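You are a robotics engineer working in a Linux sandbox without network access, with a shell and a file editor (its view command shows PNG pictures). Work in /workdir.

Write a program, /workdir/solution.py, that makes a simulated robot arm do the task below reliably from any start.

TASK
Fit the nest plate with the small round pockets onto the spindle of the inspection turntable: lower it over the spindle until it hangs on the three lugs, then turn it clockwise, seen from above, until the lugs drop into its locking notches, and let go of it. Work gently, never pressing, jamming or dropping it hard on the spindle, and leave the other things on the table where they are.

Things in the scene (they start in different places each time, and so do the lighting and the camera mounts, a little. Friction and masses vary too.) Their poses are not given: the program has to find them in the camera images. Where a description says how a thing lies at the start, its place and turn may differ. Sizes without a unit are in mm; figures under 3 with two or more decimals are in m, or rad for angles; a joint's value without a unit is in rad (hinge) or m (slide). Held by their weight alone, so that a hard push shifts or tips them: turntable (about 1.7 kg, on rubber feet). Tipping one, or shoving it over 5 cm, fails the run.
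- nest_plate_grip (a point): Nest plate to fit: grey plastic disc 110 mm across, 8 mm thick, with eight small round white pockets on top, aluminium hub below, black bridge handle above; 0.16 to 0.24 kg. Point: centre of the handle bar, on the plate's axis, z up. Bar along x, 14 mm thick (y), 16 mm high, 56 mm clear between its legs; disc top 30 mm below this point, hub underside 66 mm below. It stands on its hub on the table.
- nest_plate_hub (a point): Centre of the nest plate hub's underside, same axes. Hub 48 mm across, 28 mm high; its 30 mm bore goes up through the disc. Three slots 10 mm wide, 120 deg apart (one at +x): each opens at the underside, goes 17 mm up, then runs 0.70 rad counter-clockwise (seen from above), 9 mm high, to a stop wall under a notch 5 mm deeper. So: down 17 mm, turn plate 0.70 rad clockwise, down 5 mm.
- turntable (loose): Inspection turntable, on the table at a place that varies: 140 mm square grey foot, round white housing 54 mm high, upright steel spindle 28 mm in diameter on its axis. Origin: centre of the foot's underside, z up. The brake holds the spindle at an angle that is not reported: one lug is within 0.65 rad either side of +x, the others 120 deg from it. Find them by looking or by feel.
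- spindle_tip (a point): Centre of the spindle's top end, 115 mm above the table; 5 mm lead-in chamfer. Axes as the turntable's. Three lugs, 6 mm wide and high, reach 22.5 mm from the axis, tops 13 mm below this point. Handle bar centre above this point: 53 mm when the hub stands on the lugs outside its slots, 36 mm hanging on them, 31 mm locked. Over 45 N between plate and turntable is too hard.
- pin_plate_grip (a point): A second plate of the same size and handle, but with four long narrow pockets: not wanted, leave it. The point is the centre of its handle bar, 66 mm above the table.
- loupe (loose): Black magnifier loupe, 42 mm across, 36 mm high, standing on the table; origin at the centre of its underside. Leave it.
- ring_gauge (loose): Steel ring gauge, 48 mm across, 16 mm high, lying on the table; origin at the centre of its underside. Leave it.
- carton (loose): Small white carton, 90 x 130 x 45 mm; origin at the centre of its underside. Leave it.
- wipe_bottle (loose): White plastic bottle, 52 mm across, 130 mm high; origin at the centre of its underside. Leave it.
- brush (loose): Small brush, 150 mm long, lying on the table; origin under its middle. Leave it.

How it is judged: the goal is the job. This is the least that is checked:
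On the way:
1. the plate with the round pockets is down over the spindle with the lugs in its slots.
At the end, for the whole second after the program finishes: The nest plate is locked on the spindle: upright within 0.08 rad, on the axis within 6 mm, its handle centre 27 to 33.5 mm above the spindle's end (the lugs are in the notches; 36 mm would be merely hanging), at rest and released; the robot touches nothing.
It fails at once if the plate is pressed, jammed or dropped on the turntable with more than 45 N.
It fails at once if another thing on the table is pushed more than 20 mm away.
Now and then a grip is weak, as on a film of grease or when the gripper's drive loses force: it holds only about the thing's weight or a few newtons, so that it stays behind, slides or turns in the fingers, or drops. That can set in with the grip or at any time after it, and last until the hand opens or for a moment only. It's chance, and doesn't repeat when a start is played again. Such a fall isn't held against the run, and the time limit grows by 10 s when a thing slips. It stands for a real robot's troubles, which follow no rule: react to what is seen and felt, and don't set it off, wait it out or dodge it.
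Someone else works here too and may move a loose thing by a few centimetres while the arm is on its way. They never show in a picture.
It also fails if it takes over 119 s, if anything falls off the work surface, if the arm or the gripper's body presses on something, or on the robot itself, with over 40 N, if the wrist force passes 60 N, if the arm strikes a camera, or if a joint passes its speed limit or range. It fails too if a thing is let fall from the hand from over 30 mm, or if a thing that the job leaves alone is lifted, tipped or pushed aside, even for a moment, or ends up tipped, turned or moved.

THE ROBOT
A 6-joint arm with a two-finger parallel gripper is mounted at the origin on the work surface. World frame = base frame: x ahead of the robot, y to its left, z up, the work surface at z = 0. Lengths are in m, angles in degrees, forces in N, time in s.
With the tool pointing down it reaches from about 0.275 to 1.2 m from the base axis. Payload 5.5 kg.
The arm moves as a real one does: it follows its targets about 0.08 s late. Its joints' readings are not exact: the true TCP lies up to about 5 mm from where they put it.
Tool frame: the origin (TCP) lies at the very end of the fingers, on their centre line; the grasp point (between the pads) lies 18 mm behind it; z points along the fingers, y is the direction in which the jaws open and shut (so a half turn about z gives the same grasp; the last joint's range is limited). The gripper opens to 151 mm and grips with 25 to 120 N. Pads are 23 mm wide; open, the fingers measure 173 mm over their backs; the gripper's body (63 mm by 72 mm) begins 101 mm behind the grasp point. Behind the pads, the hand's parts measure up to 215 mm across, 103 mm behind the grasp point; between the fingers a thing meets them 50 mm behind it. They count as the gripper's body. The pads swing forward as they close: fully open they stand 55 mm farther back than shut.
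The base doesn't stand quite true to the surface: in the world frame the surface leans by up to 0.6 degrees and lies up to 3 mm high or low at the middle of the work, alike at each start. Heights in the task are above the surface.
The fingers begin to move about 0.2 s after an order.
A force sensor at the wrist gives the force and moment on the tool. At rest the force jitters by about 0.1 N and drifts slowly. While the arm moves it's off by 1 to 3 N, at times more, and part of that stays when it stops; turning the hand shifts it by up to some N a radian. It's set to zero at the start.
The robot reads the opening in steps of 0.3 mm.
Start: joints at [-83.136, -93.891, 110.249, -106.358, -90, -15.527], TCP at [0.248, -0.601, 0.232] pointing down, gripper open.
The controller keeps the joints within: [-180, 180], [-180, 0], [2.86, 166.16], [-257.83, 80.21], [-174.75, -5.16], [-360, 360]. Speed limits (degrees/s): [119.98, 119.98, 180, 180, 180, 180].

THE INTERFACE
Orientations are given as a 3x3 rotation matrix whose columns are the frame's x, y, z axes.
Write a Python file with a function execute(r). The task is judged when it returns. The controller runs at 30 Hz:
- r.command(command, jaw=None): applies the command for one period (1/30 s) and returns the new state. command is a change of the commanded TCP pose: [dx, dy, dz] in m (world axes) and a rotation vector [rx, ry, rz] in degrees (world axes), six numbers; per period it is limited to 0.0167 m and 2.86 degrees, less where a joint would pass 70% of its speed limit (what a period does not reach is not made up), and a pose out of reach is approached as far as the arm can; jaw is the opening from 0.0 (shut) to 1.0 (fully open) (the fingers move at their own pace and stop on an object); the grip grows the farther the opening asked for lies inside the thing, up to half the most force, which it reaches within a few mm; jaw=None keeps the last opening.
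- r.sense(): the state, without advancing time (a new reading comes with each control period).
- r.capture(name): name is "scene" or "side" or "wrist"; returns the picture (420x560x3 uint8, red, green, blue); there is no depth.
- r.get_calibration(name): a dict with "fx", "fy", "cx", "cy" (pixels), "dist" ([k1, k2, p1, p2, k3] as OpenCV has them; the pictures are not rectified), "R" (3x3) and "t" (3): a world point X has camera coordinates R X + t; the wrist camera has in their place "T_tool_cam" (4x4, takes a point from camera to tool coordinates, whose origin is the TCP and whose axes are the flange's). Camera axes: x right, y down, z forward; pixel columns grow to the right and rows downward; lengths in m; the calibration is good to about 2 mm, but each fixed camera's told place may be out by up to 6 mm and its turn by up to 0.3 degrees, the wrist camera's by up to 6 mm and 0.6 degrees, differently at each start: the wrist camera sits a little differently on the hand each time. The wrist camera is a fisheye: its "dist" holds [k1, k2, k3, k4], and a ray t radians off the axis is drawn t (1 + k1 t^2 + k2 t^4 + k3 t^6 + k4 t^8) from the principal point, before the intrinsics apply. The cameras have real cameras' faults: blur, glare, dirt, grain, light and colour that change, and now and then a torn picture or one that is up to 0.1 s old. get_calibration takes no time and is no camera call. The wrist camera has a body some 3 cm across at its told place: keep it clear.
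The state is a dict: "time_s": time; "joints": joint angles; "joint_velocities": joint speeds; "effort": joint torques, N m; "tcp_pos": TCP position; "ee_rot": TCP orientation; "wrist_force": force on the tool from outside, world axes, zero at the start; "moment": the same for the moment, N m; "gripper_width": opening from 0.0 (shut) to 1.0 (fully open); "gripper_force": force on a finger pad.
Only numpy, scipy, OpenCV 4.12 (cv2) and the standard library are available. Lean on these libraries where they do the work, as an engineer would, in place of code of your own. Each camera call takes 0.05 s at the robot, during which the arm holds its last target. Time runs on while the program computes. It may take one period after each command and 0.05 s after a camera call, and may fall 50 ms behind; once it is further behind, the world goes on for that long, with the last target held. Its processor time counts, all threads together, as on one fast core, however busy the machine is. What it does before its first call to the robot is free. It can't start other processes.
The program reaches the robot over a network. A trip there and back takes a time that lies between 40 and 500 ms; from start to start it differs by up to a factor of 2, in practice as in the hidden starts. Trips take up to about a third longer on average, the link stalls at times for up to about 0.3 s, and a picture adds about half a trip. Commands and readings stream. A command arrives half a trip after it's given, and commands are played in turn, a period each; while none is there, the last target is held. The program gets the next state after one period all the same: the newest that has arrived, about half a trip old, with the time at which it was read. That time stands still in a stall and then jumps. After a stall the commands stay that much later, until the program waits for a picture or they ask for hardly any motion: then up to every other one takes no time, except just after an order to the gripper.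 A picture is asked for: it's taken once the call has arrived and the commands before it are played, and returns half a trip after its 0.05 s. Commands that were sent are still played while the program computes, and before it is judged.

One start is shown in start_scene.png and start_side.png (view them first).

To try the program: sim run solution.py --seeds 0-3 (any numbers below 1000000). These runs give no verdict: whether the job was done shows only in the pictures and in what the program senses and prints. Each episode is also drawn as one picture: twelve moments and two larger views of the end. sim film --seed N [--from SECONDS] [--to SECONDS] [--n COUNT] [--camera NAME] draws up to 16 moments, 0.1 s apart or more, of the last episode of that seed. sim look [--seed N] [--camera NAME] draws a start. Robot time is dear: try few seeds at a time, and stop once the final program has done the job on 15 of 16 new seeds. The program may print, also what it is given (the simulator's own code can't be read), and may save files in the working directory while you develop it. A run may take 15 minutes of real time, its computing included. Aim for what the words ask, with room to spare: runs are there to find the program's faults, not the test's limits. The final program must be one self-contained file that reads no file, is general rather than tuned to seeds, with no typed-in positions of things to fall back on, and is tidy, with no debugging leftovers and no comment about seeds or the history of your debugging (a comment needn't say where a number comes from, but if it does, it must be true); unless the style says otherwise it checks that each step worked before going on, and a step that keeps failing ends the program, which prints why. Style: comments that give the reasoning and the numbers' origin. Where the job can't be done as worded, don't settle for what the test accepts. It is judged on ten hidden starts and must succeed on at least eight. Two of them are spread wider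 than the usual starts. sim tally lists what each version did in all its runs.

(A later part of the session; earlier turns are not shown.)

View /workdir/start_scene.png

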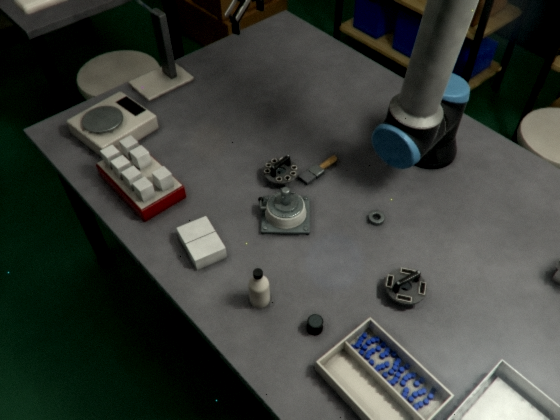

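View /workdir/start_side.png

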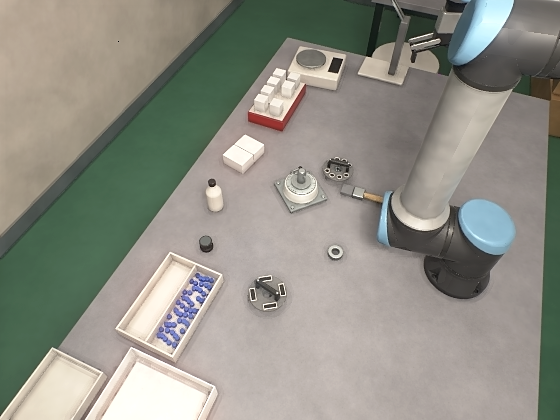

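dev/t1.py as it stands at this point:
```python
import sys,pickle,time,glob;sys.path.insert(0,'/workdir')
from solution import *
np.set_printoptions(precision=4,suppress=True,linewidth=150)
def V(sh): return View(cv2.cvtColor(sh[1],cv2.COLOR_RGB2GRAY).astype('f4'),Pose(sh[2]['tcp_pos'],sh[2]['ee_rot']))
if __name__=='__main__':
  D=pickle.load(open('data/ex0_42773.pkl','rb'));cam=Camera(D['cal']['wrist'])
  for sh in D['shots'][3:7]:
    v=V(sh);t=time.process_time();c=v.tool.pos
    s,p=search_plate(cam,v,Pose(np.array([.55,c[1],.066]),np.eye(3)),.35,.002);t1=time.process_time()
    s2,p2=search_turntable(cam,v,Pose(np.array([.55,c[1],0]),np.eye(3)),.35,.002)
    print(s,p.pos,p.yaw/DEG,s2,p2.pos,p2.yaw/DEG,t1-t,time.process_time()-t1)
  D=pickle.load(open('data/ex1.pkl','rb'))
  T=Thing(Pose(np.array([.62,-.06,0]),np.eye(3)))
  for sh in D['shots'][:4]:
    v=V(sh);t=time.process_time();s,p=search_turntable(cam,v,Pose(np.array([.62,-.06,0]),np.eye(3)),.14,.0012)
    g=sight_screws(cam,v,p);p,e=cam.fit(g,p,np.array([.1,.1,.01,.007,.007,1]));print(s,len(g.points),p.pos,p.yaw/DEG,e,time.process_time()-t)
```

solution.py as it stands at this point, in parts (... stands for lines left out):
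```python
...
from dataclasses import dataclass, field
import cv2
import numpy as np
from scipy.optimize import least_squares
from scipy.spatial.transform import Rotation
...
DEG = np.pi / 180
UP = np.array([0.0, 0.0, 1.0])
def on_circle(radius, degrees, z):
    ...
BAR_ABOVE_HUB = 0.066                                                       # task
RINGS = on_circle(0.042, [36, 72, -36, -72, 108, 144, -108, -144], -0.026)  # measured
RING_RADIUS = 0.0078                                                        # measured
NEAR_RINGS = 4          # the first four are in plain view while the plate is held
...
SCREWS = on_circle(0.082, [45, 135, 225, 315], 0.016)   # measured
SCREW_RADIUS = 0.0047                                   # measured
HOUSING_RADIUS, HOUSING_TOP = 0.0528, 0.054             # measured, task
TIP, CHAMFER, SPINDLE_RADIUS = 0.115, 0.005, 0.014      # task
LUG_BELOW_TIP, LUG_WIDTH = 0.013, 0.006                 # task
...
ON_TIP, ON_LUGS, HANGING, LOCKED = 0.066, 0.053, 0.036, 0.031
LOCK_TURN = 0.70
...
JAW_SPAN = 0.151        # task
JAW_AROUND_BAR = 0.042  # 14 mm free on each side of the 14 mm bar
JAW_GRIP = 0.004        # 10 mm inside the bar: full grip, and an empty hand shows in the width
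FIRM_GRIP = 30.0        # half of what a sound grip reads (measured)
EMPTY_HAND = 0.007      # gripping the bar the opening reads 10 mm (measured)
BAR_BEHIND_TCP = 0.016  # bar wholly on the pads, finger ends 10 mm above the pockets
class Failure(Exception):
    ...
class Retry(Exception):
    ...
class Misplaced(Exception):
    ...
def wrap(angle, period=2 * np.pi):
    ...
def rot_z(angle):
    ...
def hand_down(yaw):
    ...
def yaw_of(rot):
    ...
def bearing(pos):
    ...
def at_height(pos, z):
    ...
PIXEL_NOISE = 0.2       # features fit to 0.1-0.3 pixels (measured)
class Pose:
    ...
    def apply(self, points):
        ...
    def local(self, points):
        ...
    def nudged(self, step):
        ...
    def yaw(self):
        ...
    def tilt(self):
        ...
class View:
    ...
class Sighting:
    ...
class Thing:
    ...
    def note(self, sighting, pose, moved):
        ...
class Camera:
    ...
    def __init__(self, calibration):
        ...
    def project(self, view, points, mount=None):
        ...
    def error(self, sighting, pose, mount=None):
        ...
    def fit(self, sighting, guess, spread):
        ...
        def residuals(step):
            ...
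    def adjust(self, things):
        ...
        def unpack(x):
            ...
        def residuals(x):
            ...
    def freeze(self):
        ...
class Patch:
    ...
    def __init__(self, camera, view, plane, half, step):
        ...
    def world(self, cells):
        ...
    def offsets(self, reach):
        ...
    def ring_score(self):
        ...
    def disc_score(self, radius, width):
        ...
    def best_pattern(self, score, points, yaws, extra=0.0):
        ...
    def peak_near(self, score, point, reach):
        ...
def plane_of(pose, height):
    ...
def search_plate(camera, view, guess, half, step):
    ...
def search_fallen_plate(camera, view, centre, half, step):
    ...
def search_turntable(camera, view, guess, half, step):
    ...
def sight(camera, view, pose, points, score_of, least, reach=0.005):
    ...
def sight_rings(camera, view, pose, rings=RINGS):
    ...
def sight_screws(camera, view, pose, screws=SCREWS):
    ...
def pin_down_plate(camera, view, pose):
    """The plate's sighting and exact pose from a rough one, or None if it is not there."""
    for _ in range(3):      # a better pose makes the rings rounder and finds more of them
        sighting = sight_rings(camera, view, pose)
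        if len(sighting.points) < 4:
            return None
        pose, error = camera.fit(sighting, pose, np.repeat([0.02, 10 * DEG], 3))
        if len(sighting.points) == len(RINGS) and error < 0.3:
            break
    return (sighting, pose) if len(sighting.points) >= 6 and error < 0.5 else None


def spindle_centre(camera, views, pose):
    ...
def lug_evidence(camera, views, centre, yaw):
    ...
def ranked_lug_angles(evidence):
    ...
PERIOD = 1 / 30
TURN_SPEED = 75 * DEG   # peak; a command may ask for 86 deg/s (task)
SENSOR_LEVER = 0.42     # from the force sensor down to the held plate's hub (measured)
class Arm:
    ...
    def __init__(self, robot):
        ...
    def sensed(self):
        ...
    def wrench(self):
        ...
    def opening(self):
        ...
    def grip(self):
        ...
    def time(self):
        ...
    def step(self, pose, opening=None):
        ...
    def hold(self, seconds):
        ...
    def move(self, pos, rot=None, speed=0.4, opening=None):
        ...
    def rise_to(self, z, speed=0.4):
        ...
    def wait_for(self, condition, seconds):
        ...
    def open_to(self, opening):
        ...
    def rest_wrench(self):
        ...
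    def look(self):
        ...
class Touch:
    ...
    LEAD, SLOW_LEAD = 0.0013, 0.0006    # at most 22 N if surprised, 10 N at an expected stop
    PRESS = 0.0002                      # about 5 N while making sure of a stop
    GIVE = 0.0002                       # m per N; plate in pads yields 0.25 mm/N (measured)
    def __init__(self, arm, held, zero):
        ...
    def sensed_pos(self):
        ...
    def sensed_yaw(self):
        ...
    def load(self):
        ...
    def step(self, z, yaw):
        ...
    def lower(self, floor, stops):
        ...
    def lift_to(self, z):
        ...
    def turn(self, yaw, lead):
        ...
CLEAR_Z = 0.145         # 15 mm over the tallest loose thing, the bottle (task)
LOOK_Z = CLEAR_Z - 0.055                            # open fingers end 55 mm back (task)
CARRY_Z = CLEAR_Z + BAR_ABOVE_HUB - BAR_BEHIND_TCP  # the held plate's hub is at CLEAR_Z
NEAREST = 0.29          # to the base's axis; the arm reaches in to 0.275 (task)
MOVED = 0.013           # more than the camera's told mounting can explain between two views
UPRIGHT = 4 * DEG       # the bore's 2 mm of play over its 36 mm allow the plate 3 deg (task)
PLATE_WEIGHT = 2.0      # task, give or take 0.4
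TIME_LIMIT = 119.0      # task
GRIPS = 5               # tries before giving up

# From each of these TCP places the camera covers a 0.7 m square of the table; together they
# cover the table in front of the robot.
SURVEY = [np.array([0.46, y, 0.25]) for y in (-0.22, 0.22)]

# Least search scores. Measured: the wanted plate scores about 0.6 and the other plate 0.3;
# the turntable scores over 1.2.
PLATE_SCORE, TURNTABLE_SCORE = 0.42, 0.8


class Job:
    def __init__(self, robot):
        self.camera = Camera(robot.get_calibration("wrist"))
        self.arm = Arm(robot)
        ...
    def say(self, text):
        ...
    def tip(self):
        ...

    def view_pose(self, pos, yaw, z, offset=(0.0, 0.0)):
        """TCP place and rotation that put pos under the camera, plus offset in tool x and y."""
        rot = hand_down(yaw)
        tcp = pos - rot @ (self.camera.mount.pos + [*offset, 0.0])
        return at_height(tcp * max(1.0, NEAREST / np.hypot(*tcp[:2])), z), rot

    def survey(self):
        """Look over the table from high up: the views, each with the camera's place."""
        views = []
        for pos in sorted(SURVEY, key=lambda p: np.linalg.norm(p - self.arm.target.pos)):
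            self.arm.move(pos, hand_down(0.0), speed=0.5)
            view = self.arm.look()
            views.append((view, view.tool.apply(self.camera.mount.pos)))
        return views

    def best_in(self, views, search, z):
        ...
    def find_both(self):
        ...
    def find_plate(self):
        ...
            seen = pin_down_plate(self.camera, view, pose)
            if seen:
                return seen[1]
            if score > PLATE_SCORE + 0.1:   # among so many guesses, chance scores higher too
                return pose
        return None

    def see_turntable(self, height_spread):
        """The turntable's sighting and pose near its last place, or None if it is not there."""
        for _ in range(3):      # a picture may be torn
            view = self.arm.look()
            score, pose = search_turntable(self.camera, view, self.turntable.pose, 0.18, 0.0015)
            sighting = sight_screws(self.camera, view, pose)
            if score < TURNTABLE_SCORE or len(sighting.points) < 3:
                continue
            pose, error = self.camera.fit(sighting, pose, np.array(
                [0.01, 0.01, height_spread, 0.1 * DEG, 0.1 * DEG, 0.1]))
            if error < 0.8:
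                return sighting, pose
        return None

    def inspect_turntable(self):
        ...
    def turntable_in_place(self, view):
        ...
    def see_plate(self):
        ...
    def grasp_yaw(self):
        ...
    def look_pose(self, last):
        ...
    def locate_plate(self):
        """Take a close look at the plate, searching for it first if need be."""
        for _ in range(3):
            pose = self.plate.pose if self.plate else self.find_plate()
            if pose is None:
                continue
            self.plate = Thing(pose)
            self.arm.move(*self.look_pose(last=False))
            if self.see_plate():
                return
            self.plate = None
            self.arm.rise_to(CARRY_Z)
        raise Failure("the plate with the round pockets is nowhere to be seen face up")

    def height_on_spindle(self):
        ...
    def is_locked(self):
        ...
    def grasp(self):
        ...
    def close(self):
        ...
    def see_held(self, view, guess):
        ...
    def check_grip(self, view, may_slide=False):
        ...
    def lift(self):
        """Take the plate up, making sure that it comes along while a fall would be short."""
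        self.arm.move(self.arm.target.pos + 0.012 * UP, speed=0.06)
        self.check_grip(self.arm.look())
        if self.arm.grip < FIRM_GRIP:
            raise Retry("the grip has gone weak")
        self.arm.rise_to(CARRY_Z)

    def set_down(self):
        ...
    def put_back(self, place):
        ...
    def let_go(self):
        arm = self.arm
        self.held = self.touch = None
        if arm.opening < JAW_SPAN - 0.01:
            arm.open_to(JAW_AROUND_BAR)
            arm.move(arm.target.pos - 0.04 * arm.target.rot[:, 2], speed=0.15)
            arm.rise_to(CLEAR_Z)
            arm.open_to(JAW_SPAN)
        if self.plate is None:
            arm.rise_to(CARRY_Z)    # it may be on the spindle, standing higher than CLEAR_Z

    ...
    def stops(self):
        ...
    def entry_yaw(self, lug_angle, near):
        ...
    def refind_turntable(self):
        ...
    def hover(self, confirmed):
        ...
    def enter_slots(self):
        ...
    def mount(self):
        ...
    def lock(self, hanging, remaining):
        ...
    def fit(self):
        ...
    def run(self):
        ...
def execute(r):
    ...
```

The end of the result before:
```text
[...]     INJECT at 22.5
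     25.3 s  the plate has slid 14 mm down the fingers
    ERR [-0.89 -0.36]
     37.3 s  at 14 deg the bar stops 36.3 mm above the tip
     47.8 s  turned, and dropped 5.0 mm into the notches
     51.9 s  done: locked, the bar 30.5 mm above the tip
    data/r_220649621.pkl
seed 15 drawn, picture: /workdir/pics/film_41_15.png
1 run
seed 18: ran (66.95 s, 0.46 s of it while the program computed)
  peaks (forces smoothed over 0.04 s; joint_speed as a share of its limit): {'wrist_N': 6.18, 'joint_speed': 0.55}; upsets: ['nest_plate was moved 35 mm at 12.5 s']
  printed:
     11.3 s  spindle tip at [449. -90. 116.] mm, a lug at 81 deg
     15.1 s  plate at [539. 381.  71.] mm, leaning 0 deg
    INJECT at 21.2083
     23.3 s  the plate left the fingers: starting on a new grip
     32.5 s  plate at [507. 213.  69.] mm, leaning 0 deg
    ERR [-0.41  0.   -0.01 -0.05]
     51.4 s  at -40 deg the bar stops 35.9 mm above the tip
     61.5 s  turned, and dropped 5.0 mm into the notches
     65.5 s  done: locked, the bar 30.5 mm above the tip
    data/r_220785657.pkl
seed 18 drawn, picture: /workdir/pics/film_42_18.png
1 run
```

```bash
cd /workdir; cat > dev/lean.py <<'E'

_lift=Job.lift
def lift(self):
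    if getattr(self,'once',0): return _lift(self)
    self.once=1;arm=self.arm;p=self.picked_from.pos
    arm.move(arm.target.pos+.03*UP,speed=.1)
    d=bearing(p)+DIR*DEG;rot=Rotation.from_rotvec(43*DEG*np.array([-np.sin(d),np.cos(d),0])).as_matrix()@arm.target.rot
    arm.move(p+.03*UP-rot@self.held.pos,rot);arm.move(p-.0005*UP-rot@self.held.pos,speed=.03);arm.hold(.3)
    arm.open_to(.042);arm.move(arm.target.pos-.1*rot[:,2]);arm.move(at_height(p,.2),hand_down(bearing(p)))
    self.held=None;self.plate=None
    raise Retry('TEST lean')
Job.lift=lift
E
for d in 20 110; do (cat solution.py; echo "DIR=$d"; cat dev/lean.py dev/rec.py) > dev/lean$d.py; done; sim run dev/lean20.py --seeds 19;  sim run dev/lean110.py --seeds 1; python3 - <<'E'
import cv2,numpy as np
cv2.imwrite('pics/m.png',cv2.resize(cv2.imread('pics/film_40_11.png')[675:],None,fx=1.4,fy=1.4,interpolation=2))
E
```

View /workdir/pics/m.png

```text
seed 19: ran (41.32 s, 5.14 s of it while the program computed)
  peaks (forces smoothed over 0.04 s; joint_speed as a share of its limit): {'wrist_N': 26.49, 'joint_speed': 0.48}
  printed:
     10.7 s  spindle tip at [492. 127. 114.] mm, a lug at 45 deg
     14.3 s  plate at [357. 333.  66.] mm, leaning 0 deg
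     23.9 s  TEST lean: starting on a new grip
     29.4 s  no upright plate in sight: searching for a leaning one
     34.7 s  no upright plate in sight: searching for a leaning one
     38.9 s  no upright plate in sight: searching for a leaning one
     38.9 s  stopped: the plate with the round pockets is nowhere to be seen face up
    data/r_220902645.pkl
seed 19 drawn, picture: /workdir/pics/film_43_19.png
1 run
seed 1: ran (43.53 s, 3.18 s of it while the program computed)
  peaks (forces smoothed over 0.04 s; joint_speed as a share of its limit): {'wrist_N': 4.16, 'joint_speed': 0.51}
  printed:
     10.9 s  spindle tip at [511.  88. 114.] mm, a lug at 56 deg
     14.8 s  plate at [411. 385.  67.] mm, leaning 0 deg
     18.9 s  the grip is weak, 8 N: closing anew
     26.6 s  TEST lean: starting on a new grip
     32.5 s  no upright plate in sight: searching for a leaning one
     36.7 s  no upright plate in sight: searching for a leaning one
     41.1 s  no upright plate in sight: searching for a leaning one
     41.1 s  stopped: the plate with the round pockets is nowhere to be seen face up
    data/r_220992394.pkl
seed 1 drawn, picture: /workdir/pics/film_44_1.png
1 run
```

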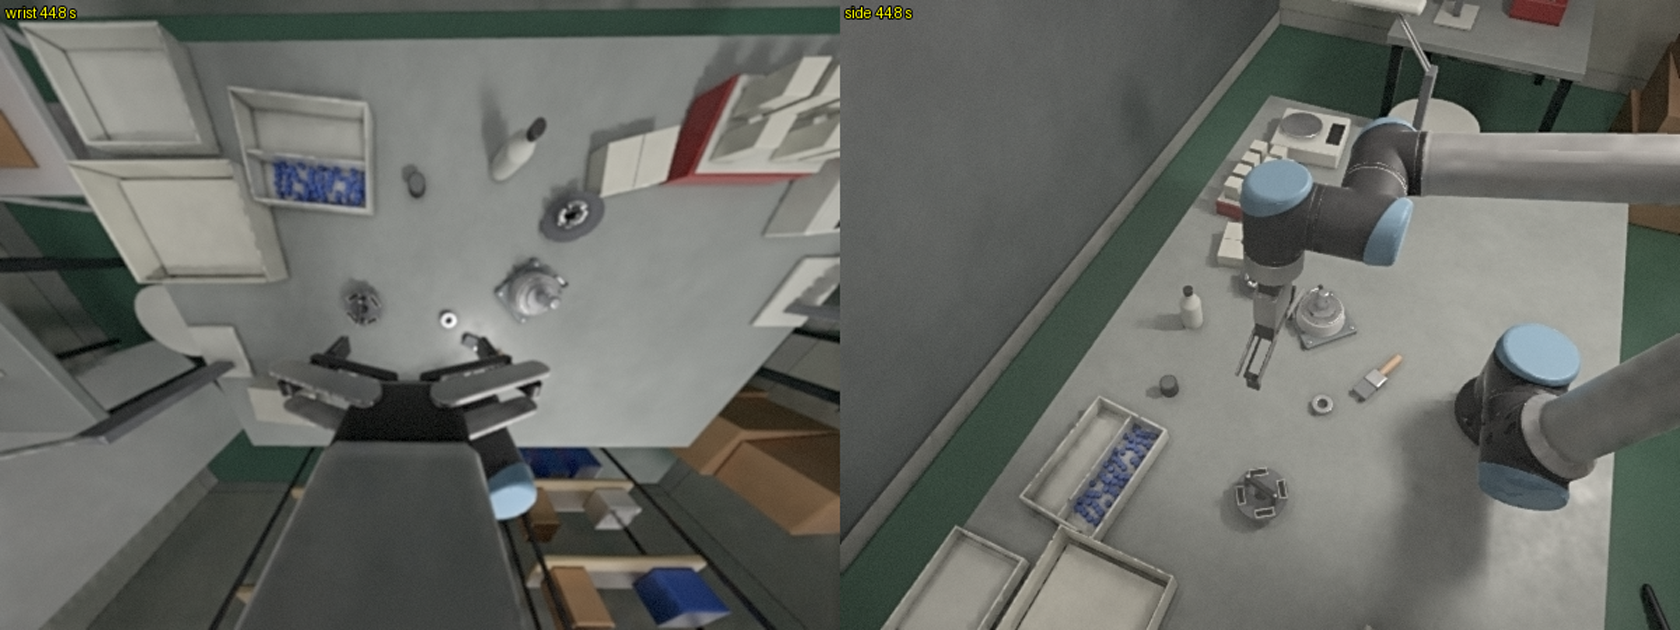

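```bash
cd /workdir; python3 - <<'E'
import pickle,cv2,numpy as np
I=[np.hstack([s[1][:,:,::-1] for s in pickle.load(open(f,'rb'))['shots'][-2:]]) for f in('data/r_220902645.pkl','data/r_220992394.pkl')]
cv2.imwrite('pics/m.png',cv2.resize(np.vstack(I),None,fx=1.5,fy=1.5,interpolation=2))
E
```

View /workdir/pics/m.png

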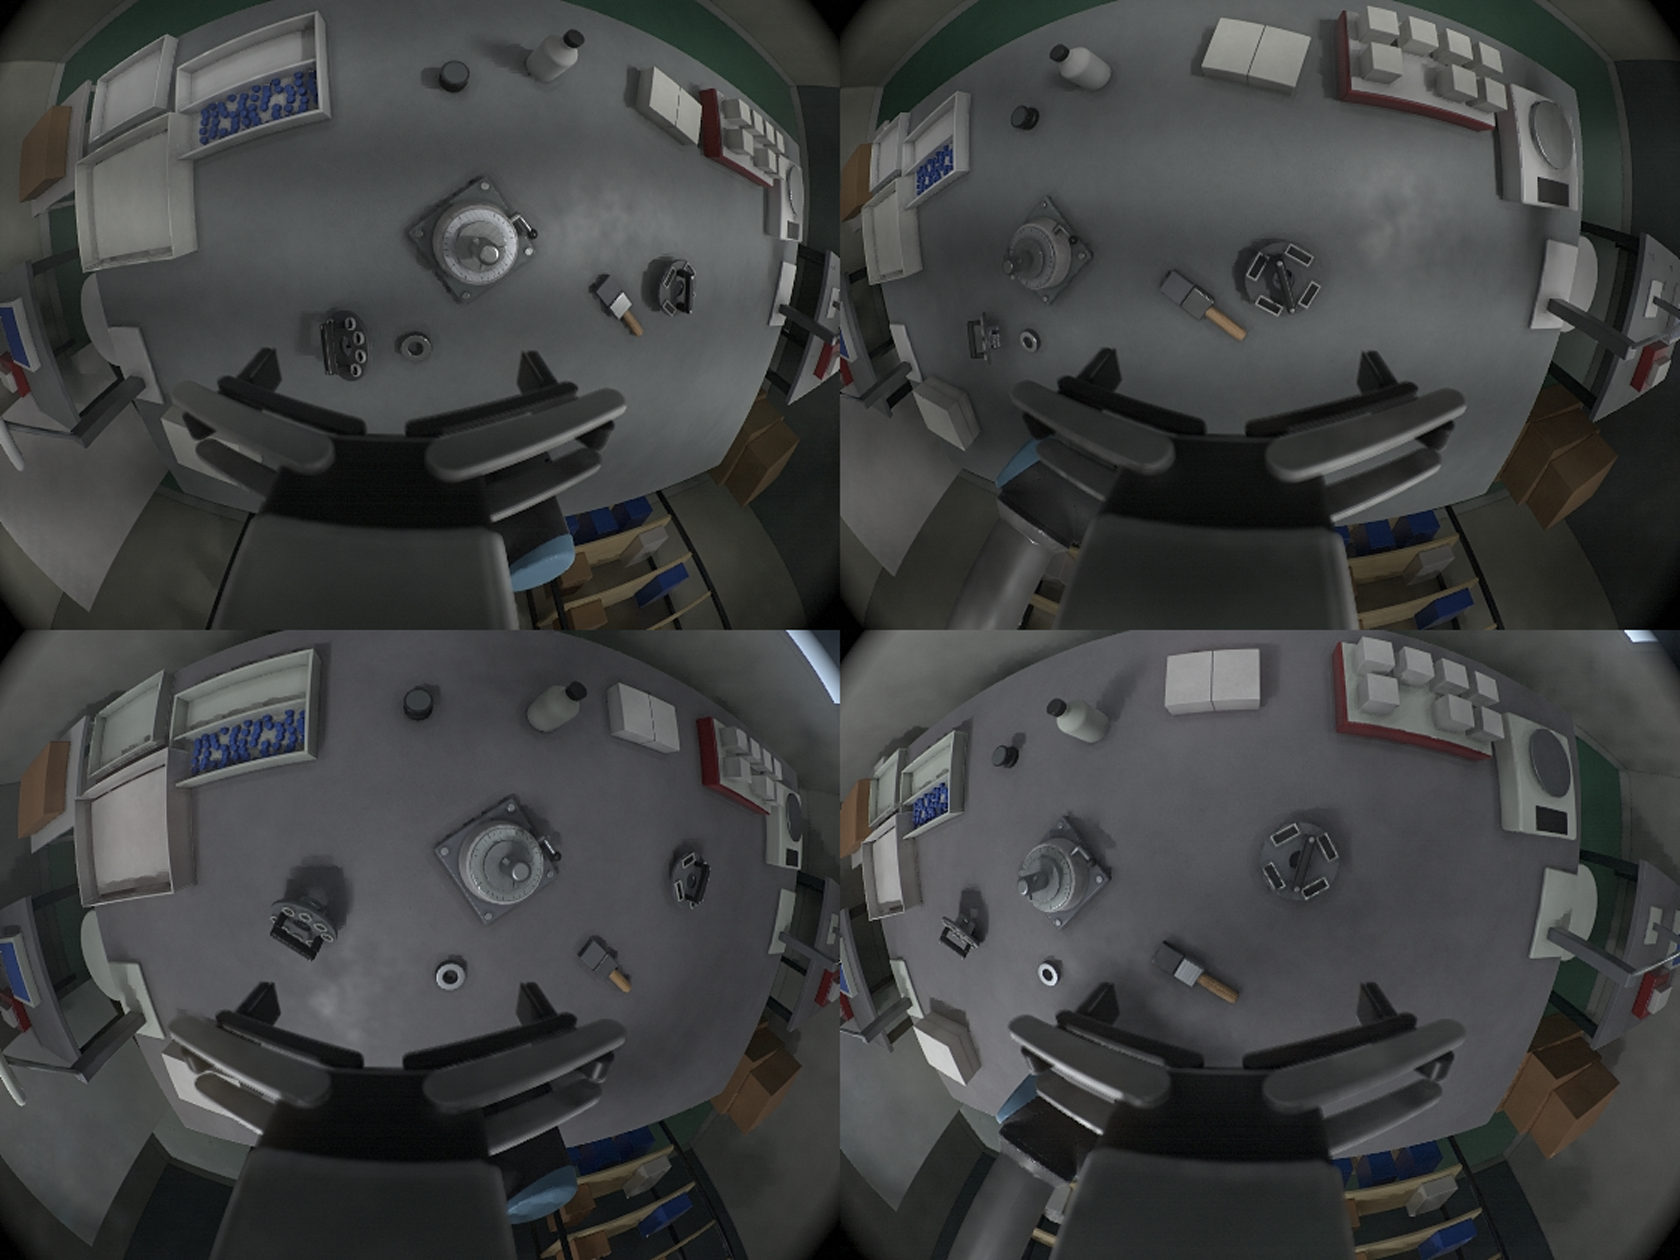

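```bash
cd /workdir; python3 - <<'E'
s=open('solution.py').read()
def rep(a,b):
    global s
    assert s.count(a)==1,(s.count(a),a); s=s.replace(a,b)
def between(a,b,new):
    global s
    i=s.index(a);j=s.index(b,i);s=s[:i]+new+s[j:]
between('    def survey(self)','    def see_turntable','''    def view_from(self, pos):
        """A view from high up, and the place of the camera."""
        self.arm.move(pos, hand_down(0.0), speed=0.5)
        view = self.arm.look()
        return view, view.tool.apply(self.camera.mount.pos)

    def best_in(self, views, search, z):
        found = [search(self.camera, view, Pose(at_height(above, z), np.eye(3)), 0.35, 0.002)
                 for view, above in views]
        return max(found, key=lambda f: f[0])

    def find_both(self):
        views = []
        for pos in SURVEY + MORE_VIEWS:
            views.append(self.view_from(pos))
            if len(views) < len(SURVEY):
                continue
            score, pose = self.best_in(views, search_turntable, 0.0)
            if score > TURNTABLE_SCORE:
                self.turntable = Thing(pose)
                score, pose = self.best_in(views, search_plate, BAR_ABOVE_HUB)
                self.plate = Thing(pose) if score > PLATE_SCORE else None
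                return
        raise Failure("the turntable is not in sight")

    def plate_candidates(self):
        """Likely poses of the plate: its last one, then what a search of the table finds."""
        if self.plate:
            yield self.plate.pose
        # If it fell, it did so between its place on the table and the spindle.
        near = (self.tip + self.home.pos) / 2 if self.home else self.tip
        for pos in sorted(SURVEY + MORE_VIEWS, key=lambda p: np.hypot(*(p - near)[:2])):
            self.arm.rise_to(CARRY_Z)
            view, above = self.view_from(pos)
            score, pose = max((self.best_in([(view, above)], search_plate, z) for z in
                               (BAR_ABOVE_HUB, self.tip[2] + HANGING, self.tip[2] + ON_LUGS)),
                              key=lambda f: f[0])
            if score > PLATE_SCORE:
                yield pose
                continue
            score, pose = search_fallen_plate(self.camera, view, above, 0.3, 0.0025)[0]
            seen = pin_down_plate(self.camera, view, pose)
            if seen:
                yield seen[1]
            elif score > PLATE_SCORE + 0.1:     # among so many guesses, chance scores higher too
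                yield pose

''')
between('        for _ in range(3):\n            pose = self.plate.pose if','        raise Failure("the plate with the round','''        for pose in self.plate_candidates():
            self.plate = Thing(pose)
            self.arm.move(*self.look_pose(last=False))
            if self.see_plate():
                return
''')
rep('''for y in (-0.22, 0.22)]
''','''for y in (-0.22, 0.22)]
# A fallen plate may lean away from both; these surround the same area.
MORE_VIEWS = [np.array([x, y, 0.25]) for x in (0.3, 0.62) for y in (0.45, 0.0, -0.45)]
''')
rep('''        if self.plate is None:
            arm.rise_to(CARRY_Z)    # it may be on the spindle, standing higher than CLEAR_Z
''','')
rep("            self.arm.rise_to(CARRY_Z)\n            view, above","            self.arm.rise_to(CARRY_Z)   # it may stand on the spindle, higher than CLEAR_Z\n            view, above")
open('solution.py','w').write(s)
E
for d in 20 110; do (cat solution.py; echo "DIR=$d"; cat dev/lean.py dev/rec.py) > dev/lean$d.py; done; sim run dev/lean20.py --seeds 19;  sim run dev/lean110.py --seeds 1
```

```text
seed 19: ran (52.63 s, 5.77 s of it while the program computed)
  peaks (forces smoothed over 0.04 s; joint_speed as a share of its limit): {'wrist_N': 29.04, 'joint_speed': 0.58}
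  printed:
     10.5 s  spindle tip at [492. 127. 113.] mm, a lug at 45 deg
     14.1 s  plate at [357. 333.  65.] mm, leaning 0 deg
     23.7 s  TEST lean: starting on a new grip
     50.6 s  stopped: the plate with the round pockets is nowhere to be seen face up
    data/r_221145189.pkl
seed 19 drawn, picture: /workdir/pics/film_45_19.png
1 run
seed 1: ran (53.68 s, 5.67 s of it while the program computed)
  peaks (forces smoothed over 0.04 s; joint_speed as a share of its limit): {'wrist_N': 6.76, 'joint_speed': 0.51}
  printed:
     10.8 s  spindle tip at [511.  88. 114.] mm, a lug at 56 deg
     14.8 s  plate at [411. 385.  67.] mm, leaning 0 deg
     24.3 s  TEST lean: starting on a new grip
     51.6 s  stopped: the plate with the round pockets is nowhere to be seen face up
    data/r_221253025.pkl
seed 1 drawn, picture: /workdir/pics/film_46_1.png
1 run
```

```bash
cd /workdir; cat > dev/t7.py <<'E'
from t1 import *
I=[]
for f,c in(('data/r_221145189.pkl',(.357,.333)),('data/r_221253025.pkl',(.411,.385))):
  D=pickle.load(open(f,'rb'));cam=Camera(D['cal']['wrist']);row=[]
  for sh in D['shots'][-8:]:
    v=V(sh);u=cam.project(v,np.array([*c,.04])).astype(int)
    row.append(cv2.resize(cv2.getRectSubPix(sh[1][:,:,::-1].copy(),(70,70),u.astype(float)),None,fx=3,fy=3,interpolation=2))
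    s,p=search_fallen_plate(cam,v,v.tool.apply(cam.mount.pos),.3,.0025)[0];print(v.tool.pos,round(s,2),p.pos,p.rot[:,2],end=' | ')
    s,p=search_fallen_plate(cam,v,np.array([*c,0]),.1,.0015)[0];r=pin_down_plate(cam,v,p);print(round(s,2),p.pos,p.rot[:,2],r and r[1].rot[:,2])
  I.append(np.hstack(row))
cv2.imwrite('pics/m.png',np.vstack(I))
E
python3 dev/t7.py
```

View /workdir/pics/m.png

```text
[0.2686 0.3792 0.091 ] 0.45 [0.3578 0.3345 0.0794] [0.3244 0.1873 0.9272] | 0.41 [0.3535 0.3398 0.0849] [0.3619 0.4981 0.788 ] None
[0.2686 0.3792 0.091 ] 0.45 [0.3578 0.3345 0.0794] [0.3244 0.1873 0.9272] | 0.42 [0.3535 0.3398 0.0849] [0.3619 0.4981 0.788 ] None
[ 0.3  -0.    0.25] 0.35 [ 0.4377 -0.2519  0.0805] [-0.3244 -0.1873  0.9272] | 0.27 [0.3721 0.3615 0.087 ] [-0.3244  0.1873  0.9272] None
[0.62 0.45 0.25] 0.34 [ 0.529   0.2958 -0.0869] [-0.5855 -0.1902  0.788 ] | 0.27 [0.3287 0.3325 0.105 ] [-0.3244 -0.1873  0.9272] None
[ 0.62 -0.    0.25] 0.34 [ 0.5179 -0.2523  0.0807] [ 0.3244 -0.1873  0.9272] | 0.26 [0.3934 0.3358 0.1963] [-0.5855  0.1902  0.788 ] None
[ 0.46 -0.22  0.25] 0.4 [ 0.4494 -0.272   0.0706] [ 0.     -0.3746  0.9272] | 0.25 [0.3142 0.3309 0.0783] [ 0.3619 -0.4981  0.788 ] None
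[ 0.3  -0.45  0.25] 0.39 [ 0.4394 -0.2753  0.0875] [0. 0. 1.] | 0.26 [0.3994 0.3801 0.1119] [-0.3244 -0.1873  0.9272] None
[ 0.62 -0.45  0.25] 0.36 [ 0.4745 -0.2851  0.1144] [-0.3619 -0.4981  0.788 ] | 0.26 [0.3109 0.3104 0.1137] [-0.5855  0.1902  0.788 ] None
[0.3314 0.4078 0.091 ] 0.49 [0.408  0.3845 0.0739] [-0.5855  0.1902  0.788 ] | 0.47 [0.4087 0.3863 0.058 ] [-0.5855  0.1902  0.788 ] None
[0.3314 0.4078 0.091 ] 0.48 [0.408  0.3845 0.0739] [-0.5855  0.1902  0.788 ] | 0.47 [0.4087 0.3863 0.058 ] [-0.5855  0.1902  0.788 ] None
[0.3314 0.4078 0.091 ] 0.48 [0.408  0.3845 0.0739] [-0.5855  0.1902  0.788 ] | 0.47 [0.4087 0.3863 0.058 ] [-0.5855  0.1902  0.788 ] None
[ 0.62 -0.    0.25] 0.36 [ 0.527  -0.2618  0.0994] [-0.3244  0.1873  0.9272] | 0.26 [0.3843 0.3566 0.0543] [ 0.3619 -0.4981  0.788 ] None
[ 0.3  -0.    0.25] 0.36 [ 0.4847 -0.2535  0.1216] [-0.5855 -0.1902  0.788 ] | 0.34 [0.4027 0.4063 0.0487] [-0.5855  0.1902  0.788 ] None
[ 0.46 -0.22  0.25] 0.4 [ 0.5119 -0.2743  0.0778] [0.     0.3746 0.9272] | 0.29 [0.3755 0.342  0.0939] [-0.3244 -0.1873  0.9272] None
[ 0.62 -0.45  0.25] 0.37 [ 0.5219 -0.2978  0.0875] [0. 0. 1.] | 0.26 [0.462  0.3637 0.0984] [ 0.     -0.6157  0.788 ] None
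[ 0.3  -0.45  0.25] 0.38 [ 0.5131 -0.297   0.0798] [ 0.3244 -0.1873  0.9272] | 0.26 [0.3695 0.3555 0.1495] [-0.3244 -0.1873  0.9272] None
```

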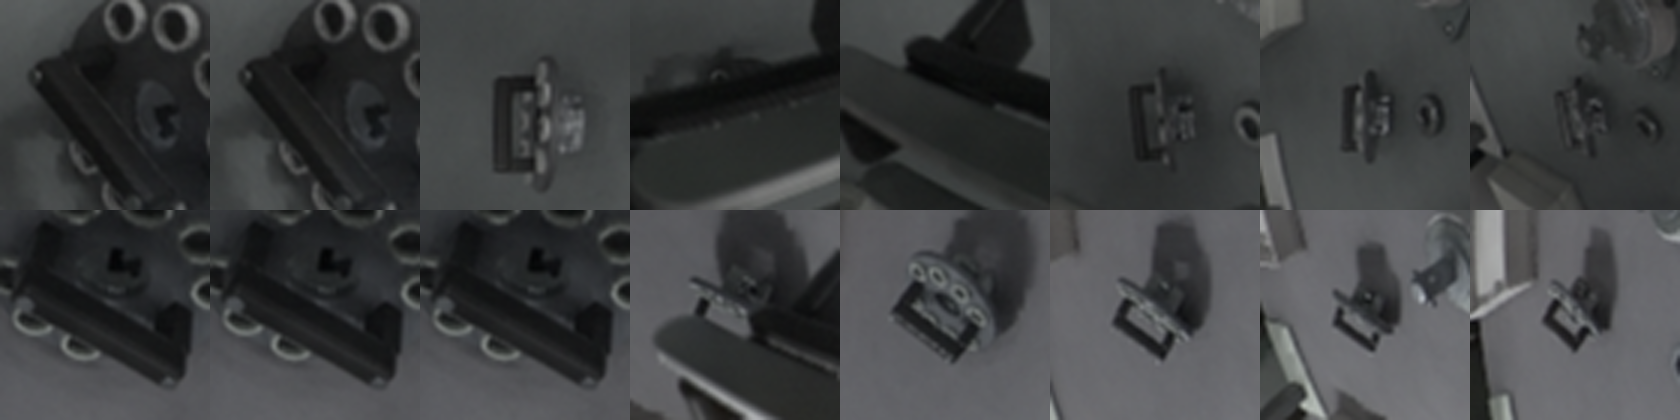

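```bash
cd /workdir; python3 - <<'E'
s=open('solution.py').read()
def between(a,b,new):
    global s
    i=s.index(a);j=s.index(b,i);s=s[:i]+new+s[j:]
between('            score, pose = max((self.best_in([(view','    def see_turntable','''            _, upright = max((self.best_in([(view, above)], search_plate, z) for z in
                              (BAR_ABOVE_HUB, self.tip[2] + HANGING, self.tip[2] + ON_LUGS)),
                             key=lambda f: f[0])
            seen = pin_down_plate(self.camera, view, upright)
            if seen is None:
                score, rough = search_fallen_plate(self.camera, view, above, 0.3, 0.0025)[0]
                seen = pin_down_plate(self.camera, view, rough)
            if seen:
                yield seen[1]
            elif score > PLATE_SCORE:
                yield rough

''')
s=s.replace('''# Least search scores. Measured: the wanted plate scores about 0.6 and the other plate 0.3;
# the turntable scores over 1.2.
PLATE_SCORE, TURNTABLE_SCORE = 0.42, 0.8''','''# Least search scores. Measured: the wanted plate scores about 0.6 and the other plate up to
# 0.4; the turntable scores over 1.2.
PLATE_SCORE, TURNTABLE_SCORE = 0.44, 0.8''')
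open('solution.py','w').write(s)
E
for d in 20 110; do (cat solution.py; echo "DIR=$d"; cat dev/lean.py dev/rec.py) > dev/lean$d.py; done; sim run dev/lean20.py --seeds 19;  sim run dev/lean110.py --seeds 1
```

```text
seed 19: stopped at 20.32 s: the force at the wrist passed 60 N (20.32 s, 0.41 s of it while the program computed)
  peaks (forces smoothed over 0.04 s; joint_speed as a share of its limit): {'wrist_N': 62.77, 'joint_speed': 0.47}
  printed:
     10.6 s  spindle tip at [492. 127. 114.] mm, a lug at 45 deg
     14.1 s  plate at [357. 333.  65.] mm, leaning 0 deg
    data/r_221412225.pkl
seed 19 drawn, picture: /workdir/pics/film_47_19.png
1 run
seed 1: ran (83.53 s, 2.73 s of it while the program computed)
  peaks (forces smoothed over 0.04 s; joint_speed as a share of its limit): {'wrist_N': 10.07, 'joint_speed': 0.62}
  printed:
     10.9 s  spindle tip at [511.  88. 114.] mm, a lug at 56 deg
     14.8 s  plate at [411. 385.  67.] mm, leaning 0 deg
     24.3 s  TEST lean: starting on a new grip
     37.7 s  plate at [408. 382.  66.] mm, leaning 44 deg
    ERR [-0.51 -0.19]
     56.2 s  at -4 deg the bar stops 53.0 mm above the tip
     66.1 s  at 56 deg the bar stops 36.1 mm above the tip
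     77.8 s  turned, and dropped 5.1 mm into the notches
     81.9 s  done: locked, the bar 30.5 mm above the tip
    data/r_221581721.pkl
seed 1 drawn, picture: /workdir/pics/film_48_1.png
1 run
```

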